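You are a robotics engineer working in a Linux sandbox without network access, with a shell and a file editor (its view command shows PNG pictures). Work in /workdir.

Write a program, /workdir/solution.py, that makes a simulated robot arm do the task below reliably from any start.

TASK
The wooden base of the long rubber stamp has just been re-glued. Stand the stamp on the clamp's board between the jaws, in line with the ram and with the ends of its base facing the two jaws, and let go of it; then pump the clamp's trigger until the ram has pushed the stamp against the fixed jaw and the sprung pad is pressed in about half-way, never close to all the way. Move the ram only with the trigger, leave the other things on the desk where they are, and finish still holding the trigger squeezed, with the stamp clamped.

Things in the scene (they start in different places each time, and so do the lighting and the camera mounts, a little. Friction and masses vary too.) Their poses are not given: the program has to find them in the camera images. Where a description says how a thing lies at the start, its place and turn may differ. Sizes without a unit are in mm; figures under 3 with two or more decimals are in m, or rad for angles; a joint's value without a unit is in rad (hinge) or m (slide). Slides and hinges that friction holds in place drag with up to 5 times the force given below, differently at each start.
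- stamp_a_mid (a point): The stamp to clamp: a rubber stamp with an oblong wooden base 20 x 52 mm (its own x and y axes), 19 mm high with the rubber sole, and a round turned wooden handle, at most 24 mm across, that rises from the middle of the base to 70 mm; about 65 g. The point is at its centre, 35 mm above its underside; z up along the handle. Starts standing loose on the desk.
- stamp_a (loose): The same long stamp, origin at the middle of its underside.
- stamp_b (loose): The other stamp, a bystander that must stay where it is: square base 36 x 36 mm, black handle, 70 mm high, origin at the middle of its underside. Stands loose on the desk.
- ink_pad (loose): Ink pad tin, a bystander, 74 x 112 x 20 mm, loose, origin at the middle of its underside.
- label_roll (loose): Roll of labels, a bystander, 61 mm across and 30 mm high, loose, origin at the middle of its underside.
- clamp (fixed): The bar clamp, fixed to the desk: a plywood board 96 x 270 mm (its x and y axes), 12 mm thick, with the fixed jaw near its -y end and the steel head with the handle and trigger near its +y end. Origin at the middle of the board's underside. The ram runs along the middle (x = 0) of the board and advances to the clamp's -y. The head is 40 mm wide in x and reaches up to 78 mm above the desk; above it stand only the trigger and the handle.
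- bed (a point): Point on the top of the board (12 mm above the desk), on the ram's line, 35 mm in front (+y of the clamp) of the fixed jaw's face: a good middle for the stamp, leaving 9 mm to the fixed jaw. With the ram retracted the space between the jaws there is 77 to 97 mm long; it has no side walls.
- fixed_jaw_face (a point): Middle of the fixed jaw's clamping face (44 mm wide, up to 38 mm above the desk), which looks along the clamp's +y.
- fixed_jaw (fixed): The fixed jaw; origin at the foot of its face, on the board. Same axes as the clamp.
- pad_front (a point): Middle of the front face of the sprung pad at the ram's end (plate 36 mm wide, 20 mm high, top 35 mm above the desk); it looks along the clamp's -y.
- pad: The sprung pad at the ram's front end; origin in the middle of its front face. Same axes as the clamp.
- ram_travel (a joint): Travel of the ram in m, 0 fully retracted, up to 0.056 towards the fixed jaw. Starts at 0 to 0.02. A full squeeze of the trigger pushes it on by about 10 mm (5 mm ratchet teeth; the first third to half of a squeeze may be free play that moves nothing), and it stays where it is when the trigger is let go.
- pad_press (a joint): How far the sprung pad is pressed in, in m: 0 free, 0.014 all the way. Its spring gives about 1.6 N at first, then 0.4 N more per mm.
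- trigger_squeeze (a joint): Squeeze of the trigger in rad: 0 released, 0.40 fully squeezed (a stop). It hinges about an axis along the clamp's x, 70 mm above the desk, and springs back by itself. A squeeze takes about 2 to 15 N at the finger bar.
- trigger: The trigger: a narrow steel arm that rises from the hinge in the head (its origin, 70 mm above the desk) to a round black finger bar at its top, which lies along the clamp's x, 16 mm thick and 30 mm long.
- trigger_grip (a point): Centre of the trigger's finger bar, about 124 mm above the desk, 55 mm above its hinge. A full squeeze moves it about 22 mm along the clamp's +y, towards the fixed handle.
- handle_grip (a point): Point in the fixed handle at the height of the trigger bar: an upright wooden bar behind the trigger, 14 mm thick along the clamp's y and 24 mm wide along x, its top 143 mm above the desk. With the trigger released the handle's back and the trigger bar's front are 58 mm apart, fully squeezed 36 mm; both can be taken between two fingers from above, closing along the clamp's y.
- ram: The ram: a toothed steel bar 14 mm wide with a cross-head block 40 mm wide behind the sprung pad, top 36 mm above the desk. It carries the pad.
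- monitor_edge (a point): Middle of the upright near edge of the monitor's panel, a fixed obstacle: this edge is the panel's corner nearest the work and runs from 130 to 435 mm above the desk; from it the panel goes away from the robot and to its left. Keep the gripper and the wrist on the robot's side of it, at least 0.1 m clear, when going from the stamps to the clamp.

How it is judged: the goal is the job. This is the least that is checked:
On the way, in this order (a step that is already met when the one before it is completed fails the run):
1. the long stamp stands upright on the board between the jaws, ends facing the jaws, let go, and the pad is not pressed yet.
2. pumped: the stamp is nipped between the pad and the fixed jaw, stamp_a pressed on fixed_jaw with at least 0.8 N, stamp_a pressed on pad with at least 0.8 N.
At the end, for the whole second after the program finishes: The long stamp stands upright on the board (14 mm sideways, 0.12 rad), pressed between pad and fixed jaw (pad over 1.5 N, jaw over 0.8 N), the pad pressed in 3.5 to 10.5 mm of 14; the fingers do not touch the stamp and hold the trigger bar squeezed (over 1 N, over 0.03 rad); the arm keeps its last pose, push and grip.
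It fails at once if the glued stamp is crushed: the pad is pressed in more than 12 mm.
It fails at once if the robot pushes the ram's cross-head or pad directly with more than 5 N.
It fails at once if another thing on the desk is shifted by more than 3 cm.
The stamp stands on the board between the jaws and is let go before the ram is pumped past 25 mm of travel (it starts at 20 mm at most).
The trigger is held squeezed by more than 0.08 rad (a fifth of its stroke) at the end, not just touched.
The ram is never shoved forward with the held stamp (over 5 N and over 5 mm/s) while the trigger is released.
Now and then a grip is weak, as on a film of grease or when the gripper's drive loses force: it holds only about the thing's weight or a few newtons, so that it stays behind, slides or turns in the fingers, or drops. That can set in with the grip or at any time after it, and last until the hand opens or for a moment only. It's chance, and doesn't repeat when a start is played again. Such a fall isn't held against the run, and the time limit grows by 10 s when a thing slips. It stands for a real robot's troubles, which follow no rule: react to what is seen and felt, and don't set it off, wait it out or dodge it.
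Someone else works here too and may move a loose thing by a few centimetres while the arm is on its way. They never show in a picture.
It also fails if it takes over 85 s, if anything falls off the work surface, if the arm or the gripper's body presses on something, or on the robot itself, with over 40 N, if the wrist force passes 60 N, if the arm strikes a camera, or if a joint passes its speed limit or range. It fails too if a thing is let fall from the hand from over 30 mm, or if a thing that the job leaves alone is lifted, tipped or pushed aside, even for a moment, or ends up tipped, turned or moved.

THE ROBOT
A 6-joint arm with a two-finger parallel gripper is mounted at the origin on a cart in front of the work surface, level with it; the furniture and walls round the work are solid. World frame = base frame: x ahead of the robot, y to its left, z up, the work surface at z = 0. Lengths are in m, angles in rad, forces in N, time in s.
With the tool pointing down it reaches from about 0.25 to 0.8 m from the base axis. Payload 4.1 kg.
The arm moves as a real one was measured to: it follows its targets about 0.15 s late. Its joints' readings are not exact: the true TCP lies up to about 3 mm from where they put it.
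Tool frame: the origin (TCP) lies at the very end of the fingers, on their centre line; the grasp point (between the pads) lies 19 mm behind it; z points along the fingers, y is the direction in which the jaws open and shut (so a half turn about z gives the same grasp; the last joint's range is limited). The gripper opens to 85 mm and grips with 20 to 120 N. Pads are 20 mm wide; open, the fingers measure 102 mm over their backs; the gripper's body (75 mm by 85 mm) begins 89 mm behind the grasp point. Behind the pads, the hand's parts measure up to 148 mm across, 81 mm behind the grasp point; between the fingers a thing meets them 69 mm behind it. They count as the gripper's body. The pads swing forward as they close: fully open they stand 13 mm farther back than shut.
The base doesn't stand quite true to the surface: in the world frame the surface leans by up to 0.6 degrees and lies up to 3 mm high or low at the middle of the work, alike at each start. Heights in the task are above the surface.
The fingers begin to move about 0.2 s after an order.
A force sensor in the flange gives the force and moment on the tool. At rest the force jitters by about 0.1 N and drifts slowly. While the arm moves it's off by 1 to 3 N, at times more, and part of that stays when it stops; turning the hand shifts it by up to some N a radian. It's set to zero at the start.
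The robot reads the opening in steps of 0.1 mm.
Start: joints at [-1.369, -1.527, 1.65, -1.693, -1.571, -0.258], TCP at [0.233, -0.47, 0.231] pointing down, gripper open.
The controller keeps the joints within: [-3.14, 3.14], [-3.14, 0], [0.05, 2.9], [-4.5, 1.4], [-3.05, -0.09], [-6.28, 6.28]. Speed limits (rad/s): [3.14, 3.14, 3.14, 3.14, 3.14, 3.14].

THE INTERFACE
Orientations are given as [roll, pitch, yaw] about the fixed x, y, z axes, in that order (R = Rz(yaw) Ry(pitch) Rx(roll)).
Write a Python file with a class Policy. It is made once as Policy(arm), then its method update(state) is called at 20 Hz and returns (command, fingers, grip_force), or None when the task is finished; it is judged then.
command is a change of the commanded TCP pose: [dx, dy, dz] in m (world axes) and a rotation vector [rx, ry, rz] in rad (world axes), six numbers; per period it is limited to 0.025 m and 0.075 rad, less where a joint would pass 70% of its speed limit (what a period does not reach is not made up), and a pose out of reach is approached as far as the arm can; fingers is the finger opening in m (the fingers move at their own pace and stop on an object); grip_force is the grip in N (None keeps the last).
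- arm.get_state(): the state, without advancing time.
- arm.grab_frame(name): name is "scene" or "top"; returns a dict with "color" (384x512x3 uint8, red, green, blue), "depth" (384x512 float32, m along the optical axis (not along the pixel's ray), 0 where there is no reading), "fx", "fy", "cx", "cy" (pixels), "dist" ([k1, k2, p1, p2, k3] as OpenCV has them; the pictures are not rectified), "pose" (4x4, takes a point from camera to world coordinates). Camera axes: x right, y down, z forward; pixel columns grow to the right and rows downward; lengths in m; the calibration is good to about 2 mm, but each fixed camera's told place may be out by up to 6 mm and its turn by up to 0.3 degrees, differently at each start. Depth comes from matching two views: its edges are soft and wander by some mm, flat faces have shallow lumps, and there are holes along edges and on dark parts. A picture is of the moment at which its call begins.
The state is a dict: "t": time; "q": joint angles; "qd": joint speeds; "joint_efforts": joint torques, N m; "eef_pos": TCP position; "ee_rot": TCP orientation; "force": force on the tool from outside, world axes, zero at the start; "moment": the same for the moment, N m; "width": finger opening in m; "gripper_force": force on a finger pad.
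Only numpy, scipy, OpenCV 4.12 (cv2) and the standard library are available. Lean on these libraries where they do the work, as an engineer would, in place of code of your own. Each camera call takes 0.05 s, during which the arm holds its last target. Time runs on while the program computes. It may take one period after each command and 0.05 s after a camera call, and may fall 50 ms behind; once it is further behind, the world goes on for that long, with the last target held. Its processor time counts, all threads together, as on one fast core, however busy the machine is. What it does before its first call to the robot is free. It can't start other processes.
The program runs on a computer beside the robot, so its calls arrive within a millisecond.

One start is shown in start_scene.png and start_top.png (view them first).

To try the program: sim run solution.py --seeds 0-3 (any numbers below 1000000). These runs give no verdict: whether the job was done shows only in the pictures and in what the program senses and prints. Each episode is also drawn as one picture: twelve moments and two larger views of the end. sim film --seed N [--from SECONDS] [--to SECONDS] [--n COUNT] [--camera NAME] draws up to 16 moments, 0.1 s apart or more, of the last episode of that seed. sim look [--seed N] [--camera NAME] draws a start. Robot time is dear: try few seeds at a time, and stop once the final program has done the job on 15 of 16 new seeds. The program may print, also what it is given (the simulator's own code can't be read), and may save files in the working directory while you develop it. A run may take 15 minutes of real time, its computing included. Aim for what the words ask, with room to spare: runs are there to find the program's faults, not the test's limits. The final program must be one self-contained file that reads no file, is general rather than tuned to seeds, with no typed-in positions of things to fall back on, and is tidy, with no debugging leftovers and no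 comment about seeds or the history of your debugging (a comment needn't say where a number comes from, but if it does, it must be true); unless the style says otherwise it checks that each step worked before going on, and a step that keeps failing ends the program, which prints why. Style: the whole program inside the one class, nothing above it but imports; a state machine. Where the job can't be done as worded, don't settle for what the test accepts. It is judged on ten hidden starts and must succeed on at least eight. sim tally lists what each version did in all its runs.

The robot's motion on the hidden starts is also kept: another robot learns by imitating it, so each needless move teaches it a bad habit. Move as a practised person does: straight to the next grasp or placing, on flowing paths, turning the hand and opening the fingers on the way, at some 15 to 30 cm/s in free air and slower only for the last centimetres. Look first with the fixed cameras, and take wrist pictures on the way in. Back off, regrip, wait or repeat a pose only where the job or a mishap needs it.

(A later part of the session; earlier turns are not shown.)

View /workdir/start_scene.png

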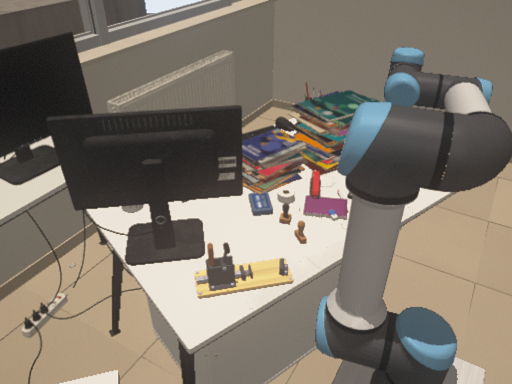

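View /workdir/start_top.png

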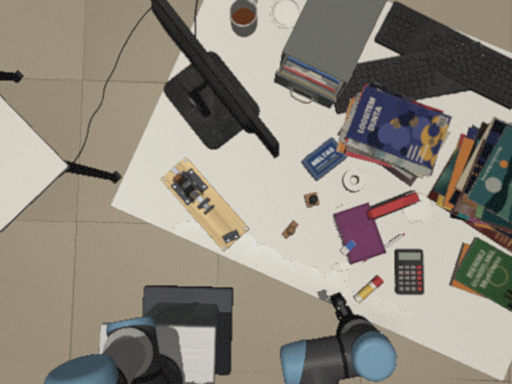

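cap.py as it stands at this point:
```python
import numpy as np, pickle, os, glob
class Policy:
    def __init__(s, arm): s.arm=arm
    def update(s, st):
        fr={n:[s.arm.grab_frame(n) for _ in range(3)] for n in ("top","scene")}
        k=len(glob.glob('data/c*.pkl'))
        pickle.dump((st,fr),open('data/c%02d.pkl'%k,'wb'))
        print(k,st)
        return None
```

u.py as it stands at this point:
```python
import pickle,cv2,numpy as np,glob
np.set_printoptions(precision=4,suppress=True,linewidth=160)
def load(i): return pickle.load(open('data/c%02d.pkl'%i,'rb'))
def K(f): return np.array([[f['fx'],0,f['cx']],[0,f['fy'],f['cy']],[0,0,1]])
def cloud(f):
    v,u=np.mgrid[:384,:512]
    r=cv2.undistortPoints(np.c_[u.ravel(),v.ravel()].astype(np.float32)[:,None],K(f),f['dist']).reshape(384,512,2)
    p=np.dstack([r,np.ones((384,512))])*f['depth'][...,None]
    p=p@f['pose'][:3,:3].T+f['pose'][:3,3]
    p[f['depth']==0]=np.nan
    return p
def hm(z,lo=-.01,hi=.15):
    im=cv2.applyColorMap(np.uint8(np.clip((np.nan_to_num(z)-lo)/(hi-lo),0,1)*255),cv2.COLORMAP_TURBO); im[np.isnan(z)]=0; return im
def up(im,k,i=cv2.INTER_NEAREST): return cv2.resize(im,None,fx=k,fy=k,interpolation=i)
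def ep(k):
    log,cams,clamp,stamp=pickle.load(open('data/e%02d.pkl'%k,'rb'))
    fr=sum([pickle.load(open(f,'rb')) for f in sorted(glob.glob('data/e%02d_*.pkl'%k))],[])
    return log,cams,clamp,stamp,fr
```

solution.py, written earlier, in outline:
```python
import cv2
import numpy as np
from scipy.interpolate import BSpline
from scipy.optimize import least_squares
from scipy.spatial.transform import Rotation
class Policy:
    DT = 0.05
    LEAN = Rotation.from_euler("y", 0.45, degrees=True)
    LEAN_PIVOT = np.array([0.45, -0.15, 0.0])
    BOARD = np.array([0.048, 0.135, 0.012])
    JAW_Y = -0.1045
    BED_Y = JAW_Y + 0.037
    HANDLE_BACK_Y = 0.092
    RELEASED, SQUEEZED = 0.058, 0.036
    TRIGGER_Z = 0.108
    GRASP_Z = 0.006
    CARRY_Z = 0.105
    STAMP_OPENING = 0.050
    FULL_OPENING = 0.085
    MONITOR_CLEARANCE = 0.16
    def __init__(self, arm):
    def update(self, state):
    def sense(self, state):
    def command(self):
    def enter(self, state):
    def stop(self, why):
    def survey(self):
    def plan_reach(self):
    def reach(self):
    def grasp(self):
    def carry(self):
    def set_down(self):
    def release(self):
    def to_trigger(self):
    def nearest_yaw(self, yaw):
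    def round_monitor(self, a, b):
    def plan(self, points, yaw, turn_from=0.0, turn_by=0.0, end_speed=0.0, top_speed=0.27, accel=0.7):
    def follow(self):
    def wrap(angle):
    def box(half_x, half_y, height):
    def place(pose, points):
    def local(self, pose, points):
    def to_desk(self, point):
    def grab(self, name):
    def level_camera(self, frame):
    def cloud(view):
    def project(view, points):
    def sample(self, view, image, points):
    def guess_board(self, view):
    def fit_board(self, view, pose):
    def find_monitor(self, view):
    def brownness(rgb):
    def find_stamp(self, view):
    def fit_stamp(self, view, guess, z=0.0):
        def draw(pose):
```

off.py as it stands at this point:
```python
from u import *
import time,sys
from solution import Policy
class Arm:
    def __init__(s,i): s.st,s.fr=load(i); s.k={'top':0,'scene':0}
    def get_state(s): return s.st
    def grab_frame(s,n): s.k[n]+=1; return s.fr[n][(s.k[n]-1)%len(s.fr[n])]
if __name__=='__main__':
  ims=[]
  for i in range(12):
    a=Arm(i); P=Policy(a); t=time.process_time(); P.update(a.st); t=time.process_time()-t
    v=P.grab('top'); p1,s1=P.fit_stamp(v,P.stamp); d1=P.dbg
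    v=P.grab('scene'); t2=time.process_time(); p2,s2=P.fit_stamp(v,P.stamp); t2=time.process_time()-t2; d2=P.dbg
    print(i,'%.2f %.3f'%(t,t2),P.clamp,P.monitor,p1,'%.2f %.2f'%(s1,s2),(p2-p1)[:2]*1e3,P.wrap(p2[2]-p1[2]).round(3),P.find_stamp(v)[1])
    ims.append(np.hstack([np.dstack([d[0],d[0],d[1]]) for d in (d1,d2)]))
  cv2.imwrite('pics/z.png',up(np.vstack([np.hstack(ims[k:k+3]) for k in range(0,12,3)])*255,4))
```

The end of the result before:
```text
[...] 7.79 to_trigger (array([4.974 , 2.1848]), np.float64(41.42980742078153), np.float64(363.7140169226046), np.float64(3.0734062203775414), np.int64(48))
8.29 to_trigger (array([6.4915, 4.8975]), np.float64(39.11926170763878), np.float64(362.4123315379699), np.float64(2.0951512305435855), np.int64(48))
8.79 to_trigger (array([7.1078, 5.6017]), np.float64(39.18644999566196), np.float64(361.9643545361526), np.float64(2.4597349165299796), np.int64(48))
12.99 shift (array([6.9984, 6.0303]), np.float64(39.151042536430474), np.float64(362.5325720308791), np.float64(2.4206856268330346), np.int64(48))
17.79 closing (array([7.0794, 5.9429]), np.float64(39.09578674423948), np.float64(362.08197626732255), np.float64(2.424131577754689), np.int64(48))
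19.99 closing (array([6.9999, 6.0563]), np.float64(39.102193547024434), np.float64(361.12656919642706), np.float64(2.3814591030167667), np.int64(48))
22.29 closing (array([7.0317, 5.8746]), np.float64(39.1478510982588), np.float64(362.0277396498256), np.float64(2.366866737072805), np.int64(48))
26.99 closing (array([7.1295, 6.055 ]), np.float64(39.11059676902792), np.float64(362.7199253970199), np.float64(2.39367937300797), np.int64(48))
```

```bash
cd /workdir; cat > v2.py <<'E'
exec(open('v.py').read().split('R=[]')[0])
log,cams,clamp,stamp,fr=ep(0)
for H in(.335,.34,.345,.35):
  R=[]
  for i in range(12):
    a=Arm(i); P=Policy(a); P.sense(a.st); v=P.grab('top'); o=cap(P,v,H); R.append(np.r_[o[0],o[1],o[3]])
  E=[]
  for n,sn,st,f in fr:
    v=dict(cams[n],rgb=f['color']/cams[n]['white'],depth=f['depth']); P.sense(st)
    if n=='top' and st['t']<14: E.append(cap(P,v,H)[0])
  print(H,np.mean(R,0),R[5],'\n',np.array(E).T.round(1))
def gauge(P,v,clamp,x0=.004,z=.033):
    y,x=np.meshgrid(np.arange(-.062,.024,.0005),np.linspace(x0,.016,7))
    pr=P.sample(v,v['rgb'][...,0].copy(),P.place(clamp,np.dstack([x,y,x*0+z]))).mean(0)
    return y[0],pr
rows=[]
for n,sn,st,f in fr:
    v=dict(cams[n],rgb=f['color']/cams[n]['white'],depth=f['depth'])
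    if n=='scene' and sn in('shift','opening','closing') and (st['width']<.036 and sn!='opening' or st['t']>23.9):
        y,pr=gauge(P,v,clamp); 
        im=np.full((110,700,3),255,np.uint8); cv2.polylines(im,[np.int32(np.c_[np.arange(len(y))*4,105-pr*90])],False,(0,0,0)); cv2.putText(im,'%.1f %.1f'%(st['t'],st['width']*1e3),(5,100),0,.5,(0,0,255))
        for k in range(16,700,80): im[-8:,k]=(255,0,0)
        rows.append(im)
rows=rows[:len(rows)//2*2]; h=len(rows)//2
cv2.imwrite('pics/z.png',np.hstack([np.vstack(rows[:h]),np.vstack(rows[h:])]))
E
python3 v2.py
```

View /workdir/pics/z.png

```text
0.335 [-5.0868 -2.128  38.243   1.1414] [-4.4873 -1.2624 37.4123  0.786 ] 
 [[-2.5 -0.  -0.4 -0.1  0.  -0.   0.5  1.  -0.6  1.5  1.6  1.6  3.   3.1  3.6  3.5]
 [ 0.1 -0.4 -1.8 -1.4 -0.8 -1.2 -0.1  1.4 -0.4 -0.2 -0.3 -0.8 -1.4 -0.   0.5  0.6]]
0.34 [-3.8145 -0.937  38.0499  1.1243] [-3.2645 -0.1029 37.2079  0.7798] 
 [[-1.5  0.3 -0.6 -0.5 -0.3 -0.4  0.4  0.9 -0.7  1.4  1.5  1.5  2.7  2.6  3.   2.9]
 [ 1.3  0.6 -0.9 -0.6 -0.1 -0.5  0.4  1.6 -0.8 -0.6 -0.7 -1.2 -2.  -0.8 -0.3 -0.3]]
0.345 [-2.514   0.2261 37.8393  1.1117] [-2.0799  1.065  37.0162  0.7718] 
 [[-0.5  0.7 -0.8 -0.8 -0.6 -0.7  0.3  0.9 -0.8  1.2  1.3  1.3  2.4  2.   2.4  2.3]
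 [ 2.4  1.6 -0.1  0.2  0.7  0.3  1.   1.7 -1.1 -1.  -1.1 -1.7 -2.6 -1.5 -1.2 -1.2]]
0.35 [-1.2335  1.3963 37.6309  1.1011] [-0.8993  2.2301 36.8116  0.7571] 
 [[ 0.6  1.1 -1.  -1.2 -0.9 -1.   0.2  0.9 -1.   1.   1.2  1.1  2.   1.5  1.8  1.7]
 [ 3.5  2.6  0.8  1.   1.4  1.1  1.6  1.9 -1.4 -1.4 -1.4 -2.1 -3.2 -2.3 -2.  -2.1]]
```

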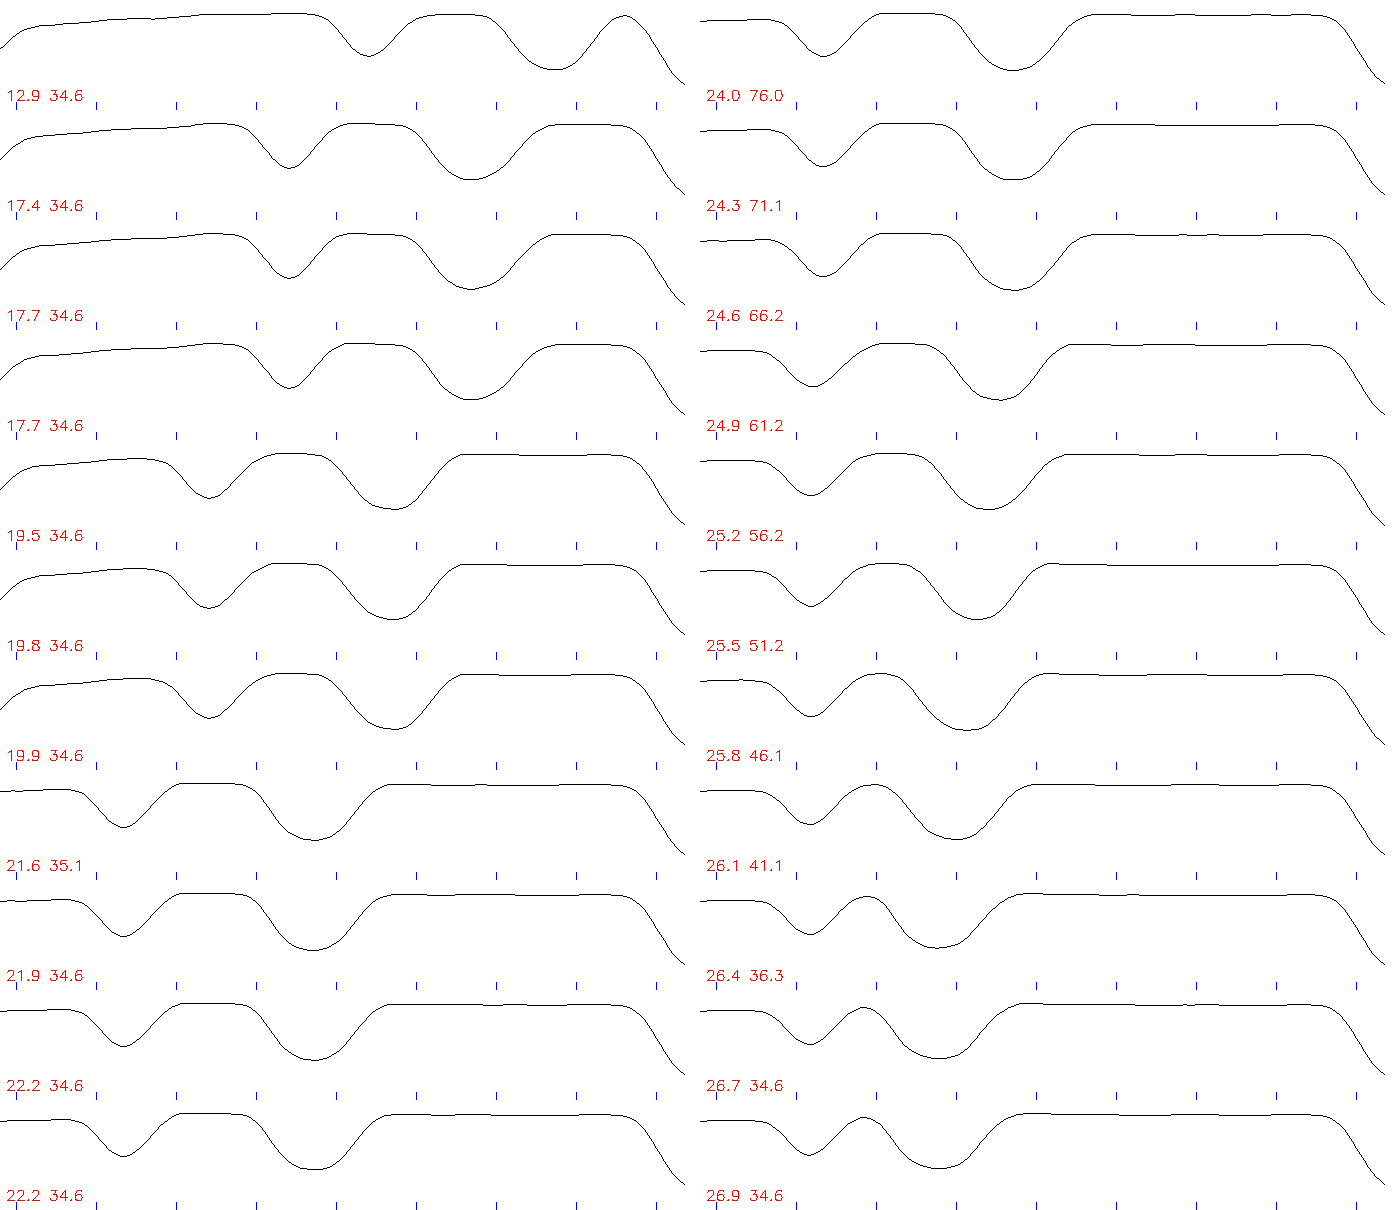

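```bash
cd /workdir; sed -i 's/range(3)/range(1)/; s/print(k,st)/pass/' cap.py; sim run cap.py --seeds 12-35 | grep -c ran; cat > v.py <<'E'
from off import *
ims=[]
for i in range(36):
    a=Arm(i); P=Policy(a); P.update(a.st)
    v=P.grab('top'); p1,s1=P.fit_stamp(v,P.stamp); s=P.grab('scene'); p2,s2=P.fit_stamp(s,P.stamp)
    y,x=np.meshgrid(np.arange(-.1,.1,.001),np.arange(-.1,.1,.001),indexing='ij')
    im=P.sample(v,v['rgb'],P.place(P.stamp,np.dstack([x,y,x*0+.015])))[...,::-1]*210
    im=np.uint8(np.clip(im,0,255)).copy(); cv2.rectangle(im,(70,90),(130,110),(0,0,255)); cv2.putText(im,str(i),(2,15),0,.5,(255,0,0)); ims.append(im)
    print(i,P.clamp,P.stamp,'%.2f %.2f mon %.3f'%(s1,s2,np.linalg.norm(P.monitor-P.stamp[:2])),((p2-p1)[:2]*1e3).round(1),P.wrap(p2[2]-p1[2]).round(2))
cv2.imwrite('pics/z.png',np.vstack([np.hstack(ims[k:k+6]) for k in range(0,36,6)]))
E
python3 v.py
```

View /workdir/pics/z.png

```text
24
0 [ 0.4835 -0.249   5.3886] [ 0.545  -0.3983 -0.1004] 0.77 0.81 mon 0.108 [-1.4 -0. ] 0.1
1 [ 0.4989 -0.1247  5.4317] [ 0.4535 -0.3565  1.0692] 0.81 0.82 mon 0.159 [ 0.7 -1.1] -0.1
2 [ 0.5306 -0.0734  5.7049] [ 0.4751 -0.3788  1.3112] 0.76 0.79 mon 0.152 [-2.4  3.7] -0.12
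3 [ 0.5367 -0.0367  5.9048] [ 0.5239 -0.3728  0.6074] 0.76 0.80 mon 0.106 [-1.1  2.3] -0.03
4 [ 0.5743 -0.0674  5.4228] [ 0.4628 -0.2645  0.5924] 0.81 0.75 mon 0.143 [ 1.4 -2.7] -0.02
5 [ 0.527  -0.1111  5.5367] [ 0.5224 -0.4227  0.8414] 0.81 0.79 mon 0.149 [-2.1 -0.3] -0.1
6 [ 0.4732 -0.188   5.5917] [ 0.4339 -0.4392  1.9167] 0.72 0.77 mon 0.218 [-0.6  1.4] -0.0
7 [ 0.4645 -0.19    5.5099] [ 0.3478 -0.3446  0.894 ] 0.78 0.80 mon 0.252 [-1.8  1.5] -0.13
8 [ 0.4681 -0.1008  5.8152] [ 0.3944 -0.4015  0.8734] 0.79 0.82 mon 0.231 [-1.4 -0. ] -0.1
9 [ 0.4689 -0.1843  5.4611] [ 0.469  -0.3477  0.788 ] 0.75 0.85 mon 0.140 [-1.6 -1.1] -0.06
10 [ 0.4623 -0.1772  5.8088] [ 0.5018 -0.4028  2.3193] 0.81 0.77 mon 0.146 [-2.6  0.8] -0.06
11 [ 0.56   -0.0907  5.3993] [ 0.4299 -0.3407  0.0372] 0.80 0.83 mon 0.175 [ 0.5 -0.3] 0.08
12 [ 0.4703 -0.1038  5.8598] [ 0.5915 -0.3445  2.5547] 0.79 0.70 mon 0.048 [-1.   1.4] 0.17
13 [ 0.5148 -0.1212  5.478 ] [ 0.5791 -0.4099  1.2917] 0.78 0.80 mon 0.106 [-1.5  0.4] -0.14
14 [ 0.5456 -0.0866  5.4088] [ 0.5159 -0.3526  1.9033] 0.77 0.80 mon 0.099 [-2.4  0.9] 0.06
15 [ 0.4916 -0.1651  5.5248] [ 0.5287 -0.3809  2.9672] 0.67 0.80 mon 0.105 [-0.4 -3.2] 0.14
16 [ 0.5395 -0.103   5.4282] [ 0.3898 -0.2997  0.0232] 0.79 0.82 mon 0.213 [-2.1 -0.8] 0.05
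17 [ 0.4757 -0.2445  5.5729] [ 0.5783 -0.388   1.4867] 0.79 0.81 mon 0.085 [-2.6  1.8] -0.17
18 [ 0.5198 -0.1193  5.5845] [ 0.5008 -0.3152 -0.0408] 0.78 0.86 mon 0.107 [-0.9 -0.5] 0.05
19 [ 0.5186 -0.1126  5.4184] [ 0.5188 -0.3604  1.0566] 0.77 0.77 mon 0.106 [-0.9 -2.6] -0.11
20 [ 0.5235 -0.093   5.6725] [ 1.0196 -0.2125  0.2388] 0.73 0.00 mon 0.192 [-1.5  3.6] 0.85
21 [ 0.466  -0.2449  5.4319] [ 0.5109 -0.4243  0.0038] 0.71 0.78 mon 0.152 [-0.7  0. ] 0.09
22 [ 0.546  -0.0717  5.7383] [ 0.5327 -0.4795  0.6245] 0.79 0.73 mon 0.185 [-0.3 -2.5] -0.07
23 [ 0.5684 -0.059   5.4414] [ 0.5066 -0.2836  0.4716] 0.79 0.84 mon 0.095 [1.1 0.5] 0.01
24 [ 0.4499 -0.175   5.6634] [ 0.5362 -0.3486  2.6975] 0.81 0.79 mon 0.083 [-0.1 -0. ] 0.15
25 [ 0.5324 -0.0756  5.5892] [ 0.4488 -0.4082  0.8704] 0.70 0.80 mon 0.185 [-2.5  0.1] -0.05
26 [ 0.4967 -0.1101  5.5652] [ 0.4329 -0.4208  2.9567] 0.79 0.81 mon 0.213 [-3.1 -1. ] 0.1
27 [ 0.4968 -0.2031  5.7718] [ 0.5494 -0.414  -0.0045] 0.75 0.79 mon 0.123 [0.5 2. ] 0.1
28 [ 0.5242 -0.1551  5.7106] [ 0.4322 -0.3332  1.7213] 0.76 0.79 mon 0.173 [-2.3  0.5] 0.04
29 [ 0.559  -0.0897  5.4049] [ 0.6045 -0.3165  1.2256] 0.74 0.69 mon 0.015 [-1.8 -1.1] -0.19
30 [ 0.4982 -0.0991  5.5348] [ 0.3945 -0.3588  2.1303] 0.77 0.81 mon 0.221 [-3.6  0.8] 0.02
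31 [ 0.5089 -0.2769  5.6422] [ 0.5701 -0.4105  0.9774] 0.76 0.76 mon 0.108 [-0.1  0.7] -0.12
32 [ 0.5516 -0.0505  5.5601] [ 0.3958 -0.3629  0.4111] 0.80 0.77 mon 0.220 [-0.7 -3.6] -0.03
33 [ 0.5053 -0.0855  5.5202] [ 0.5055 -0.3203  1.2904] 0.78 0.72 mon 0.095 [-1.2 -2.7] -0.21
34 [ 0.4959 -0.056   5.905 ] [ 0.6671 -0.8375  2.0149] 0.68 0.25 mon 0.533 [ 17.4 -24. ] -1.05
35 [ 0.476  -0.16    5.7416] [ 0.5475 -0.4604  0.9656] 0.74 0.81 mon 0.166 [0.5 0.7] -0.08
```

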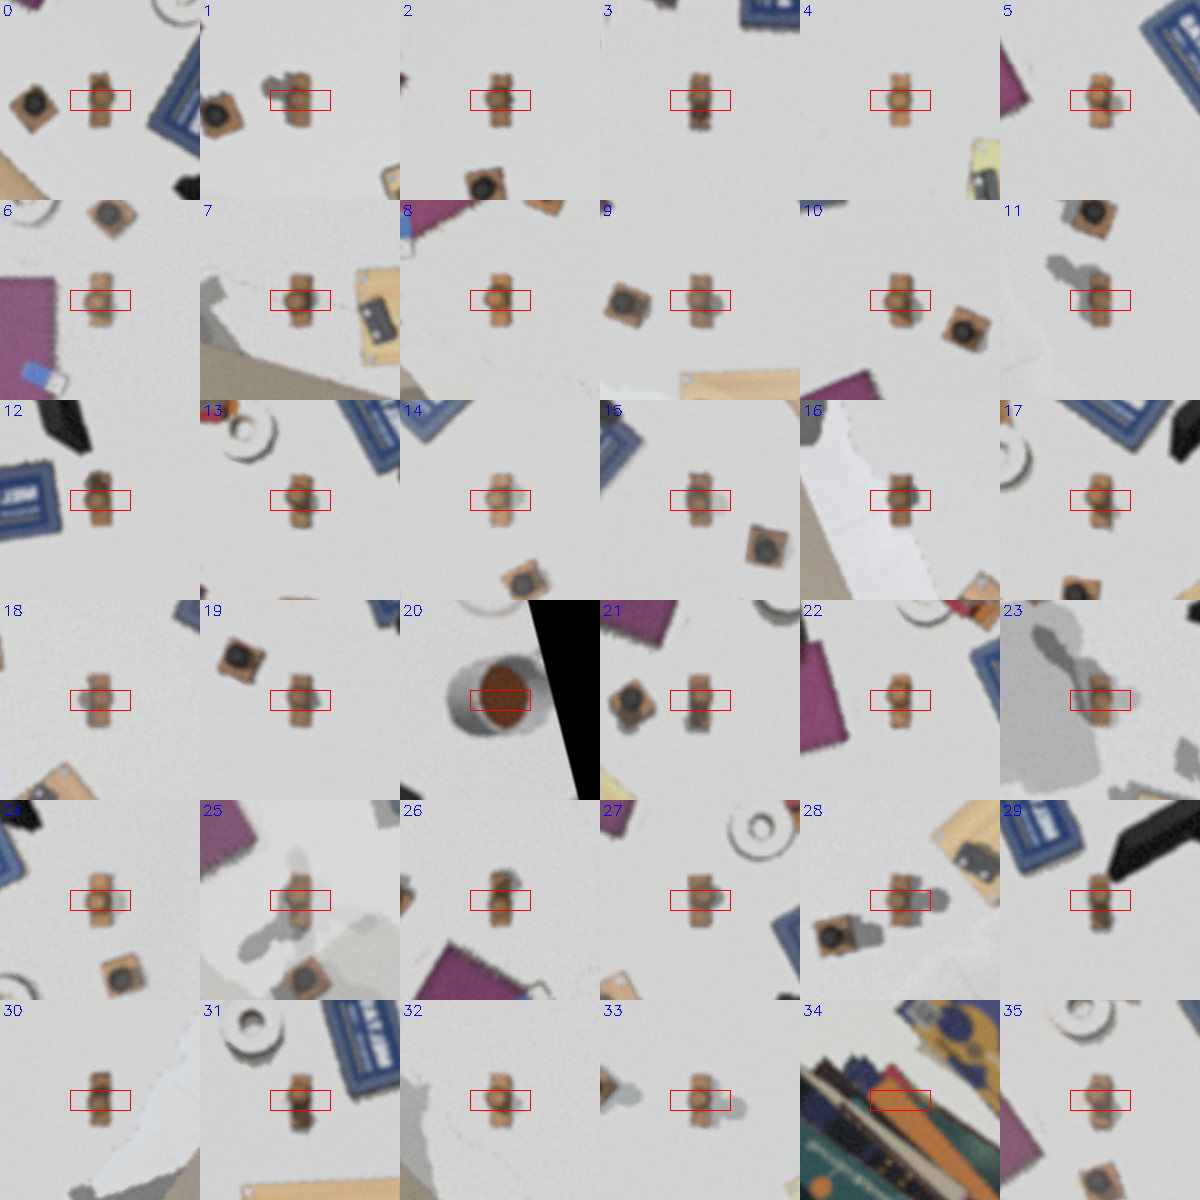

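```bash
cd /workdir; cat > v.py <<'E'
from u import *
rows=[]
for i in (20,34,29,12):
    st,fr=load(i)
    rows.append(np.hstack([up(fr['top'][0]['color'][100:230,210:380,::-1],4,cv2.INTER_CUBIC),up(fr['scene'][0]['color'][140:270,190:360,::-1],4,cv2.INTER_CUBIC)]))
cv2.imwrite('pics/z.png',np.vstack(rows))
E
python3 v.py
```

View /workdir/pics/z.png

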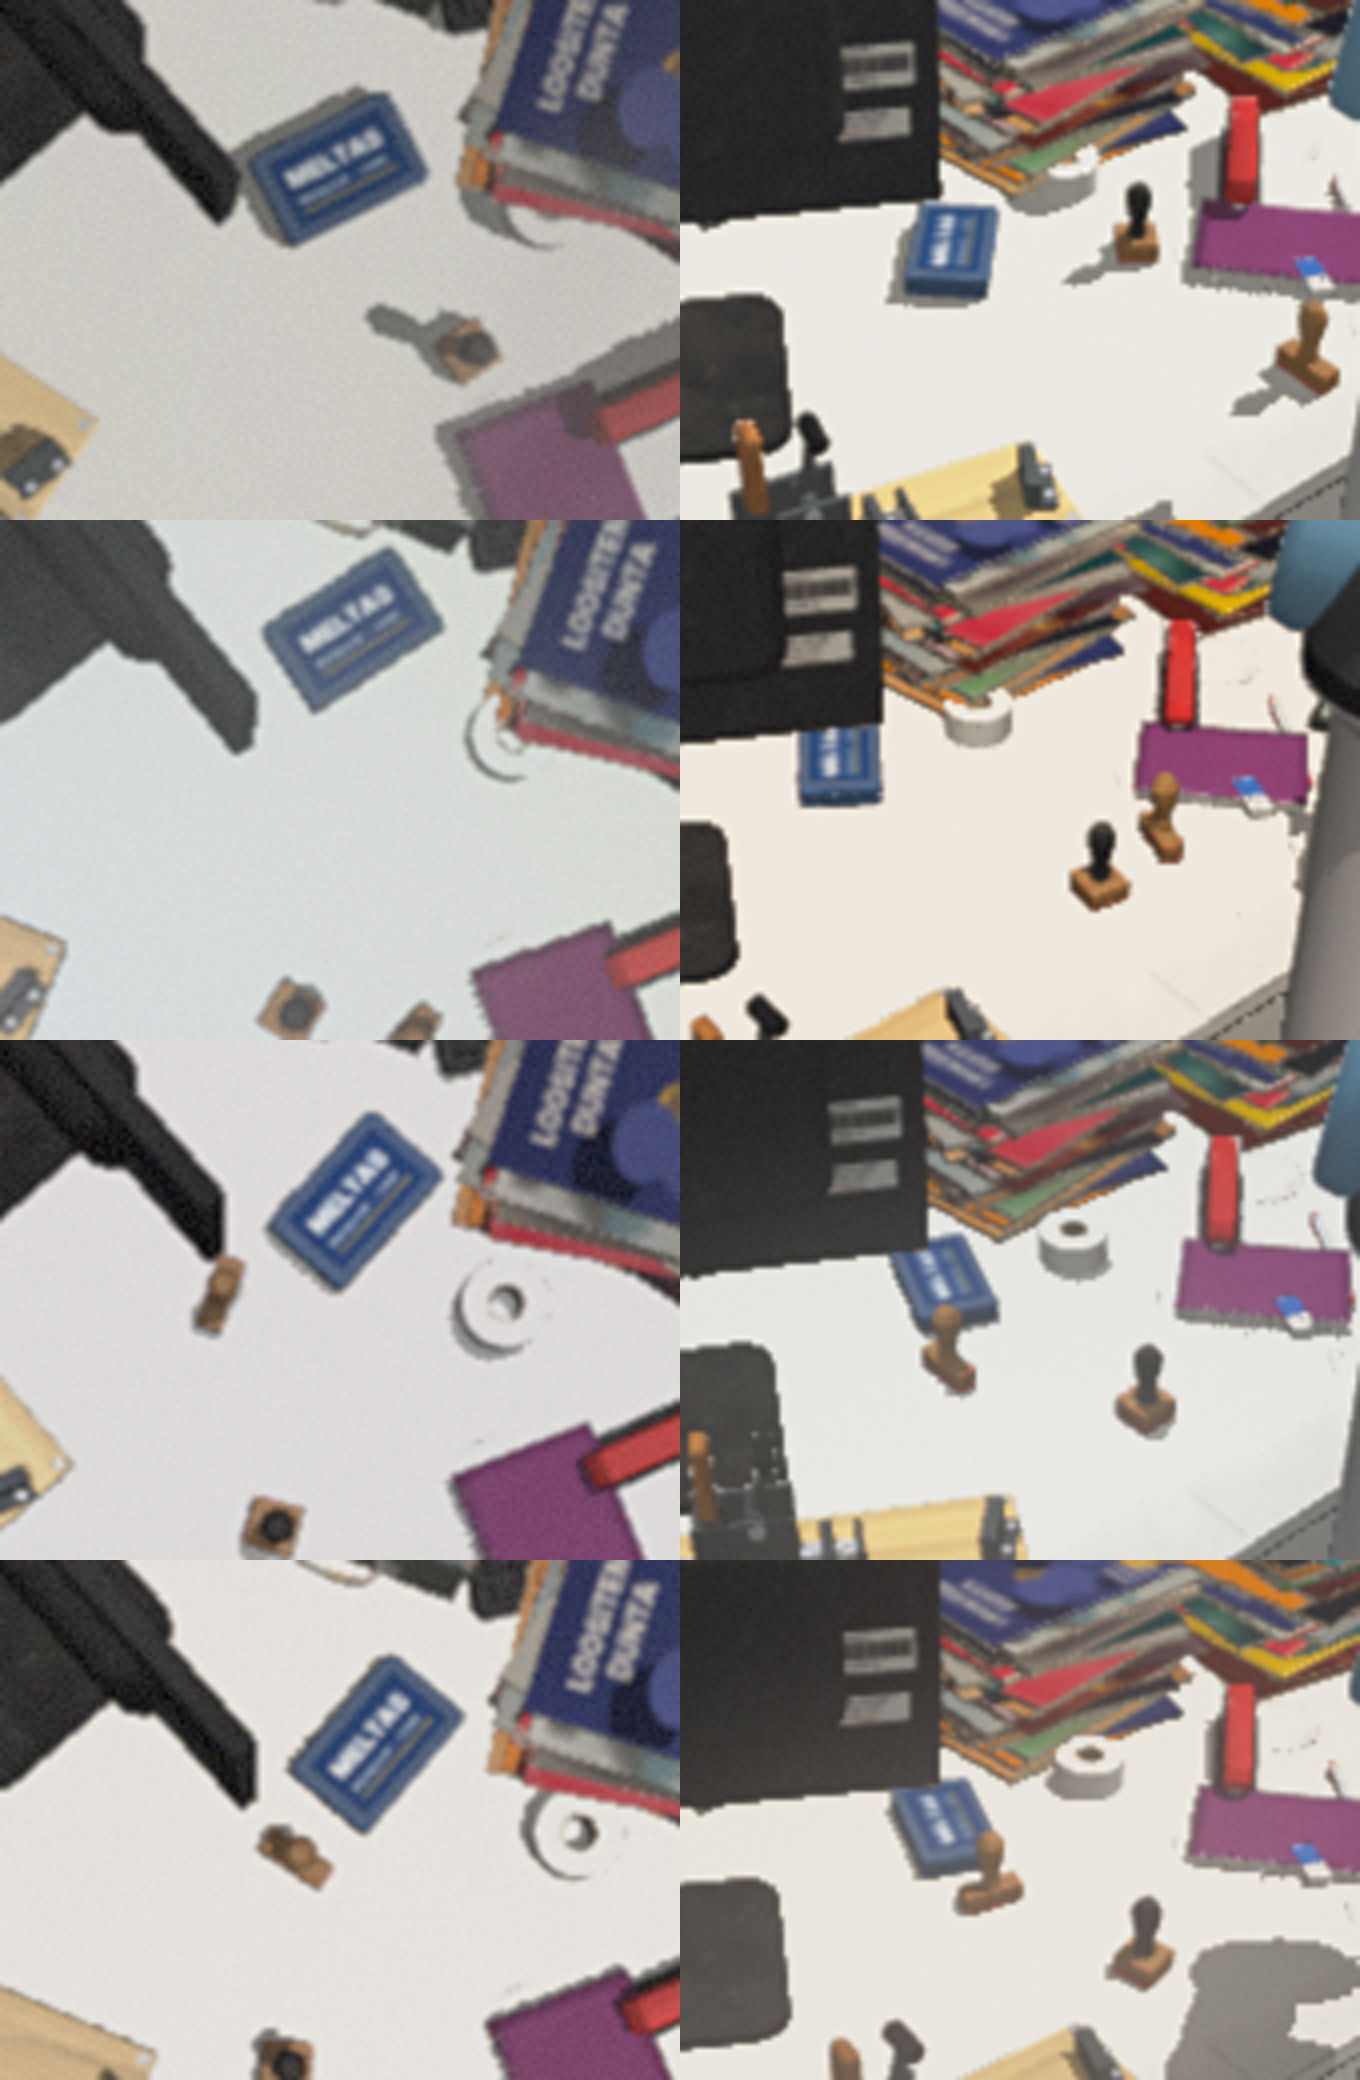

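```bash
cd /workdir; cat > v.py <<'E'
from u import *
from solution import Policy
P=Policy(None)
log,cams,clamp,stamp,fr=ep(0)
ims=[]
for n,sn,st,f in fr:
    if n=='scene' and (abs(st['t']-26.1)<.1 or abs(st['t']-23.1)<.1):
        v=dict(cams[n]); tcp=P.to_desk(st['eef_pos']); ax=P.place([0,0,clamp[2]],[0,1,0])
        a,y=np.meshgrid(np.arange(.2,-.03,-.0003),np.arange(-.1,.1,.0003),indexing='ij')
        im=cv2.remap(f['color'],P.project(v,tcp+y[...,None]*ax+a[...,None]*[0,0,1]),None,cv2.INTER_CUBIC)[...,::-1]
        im=np.uint8((im/255)**.55*255).copy()
        for k in range(-80,81,20): im[::4,int((k/1e3+.1)/.0003)]=(0,0,255)
        for k in range(0,200,20): im[int((.2-k/1e3)/.0003),::4]=(0,0,255)
        ims.append(im); print(st['width'])
cv2.imwrite('pics/z.png',np.hstack(ims))
E
python3 v.py
```

View /workdir/pics/z.png

```text
0.08501900000000001
0.041134000000000004
```

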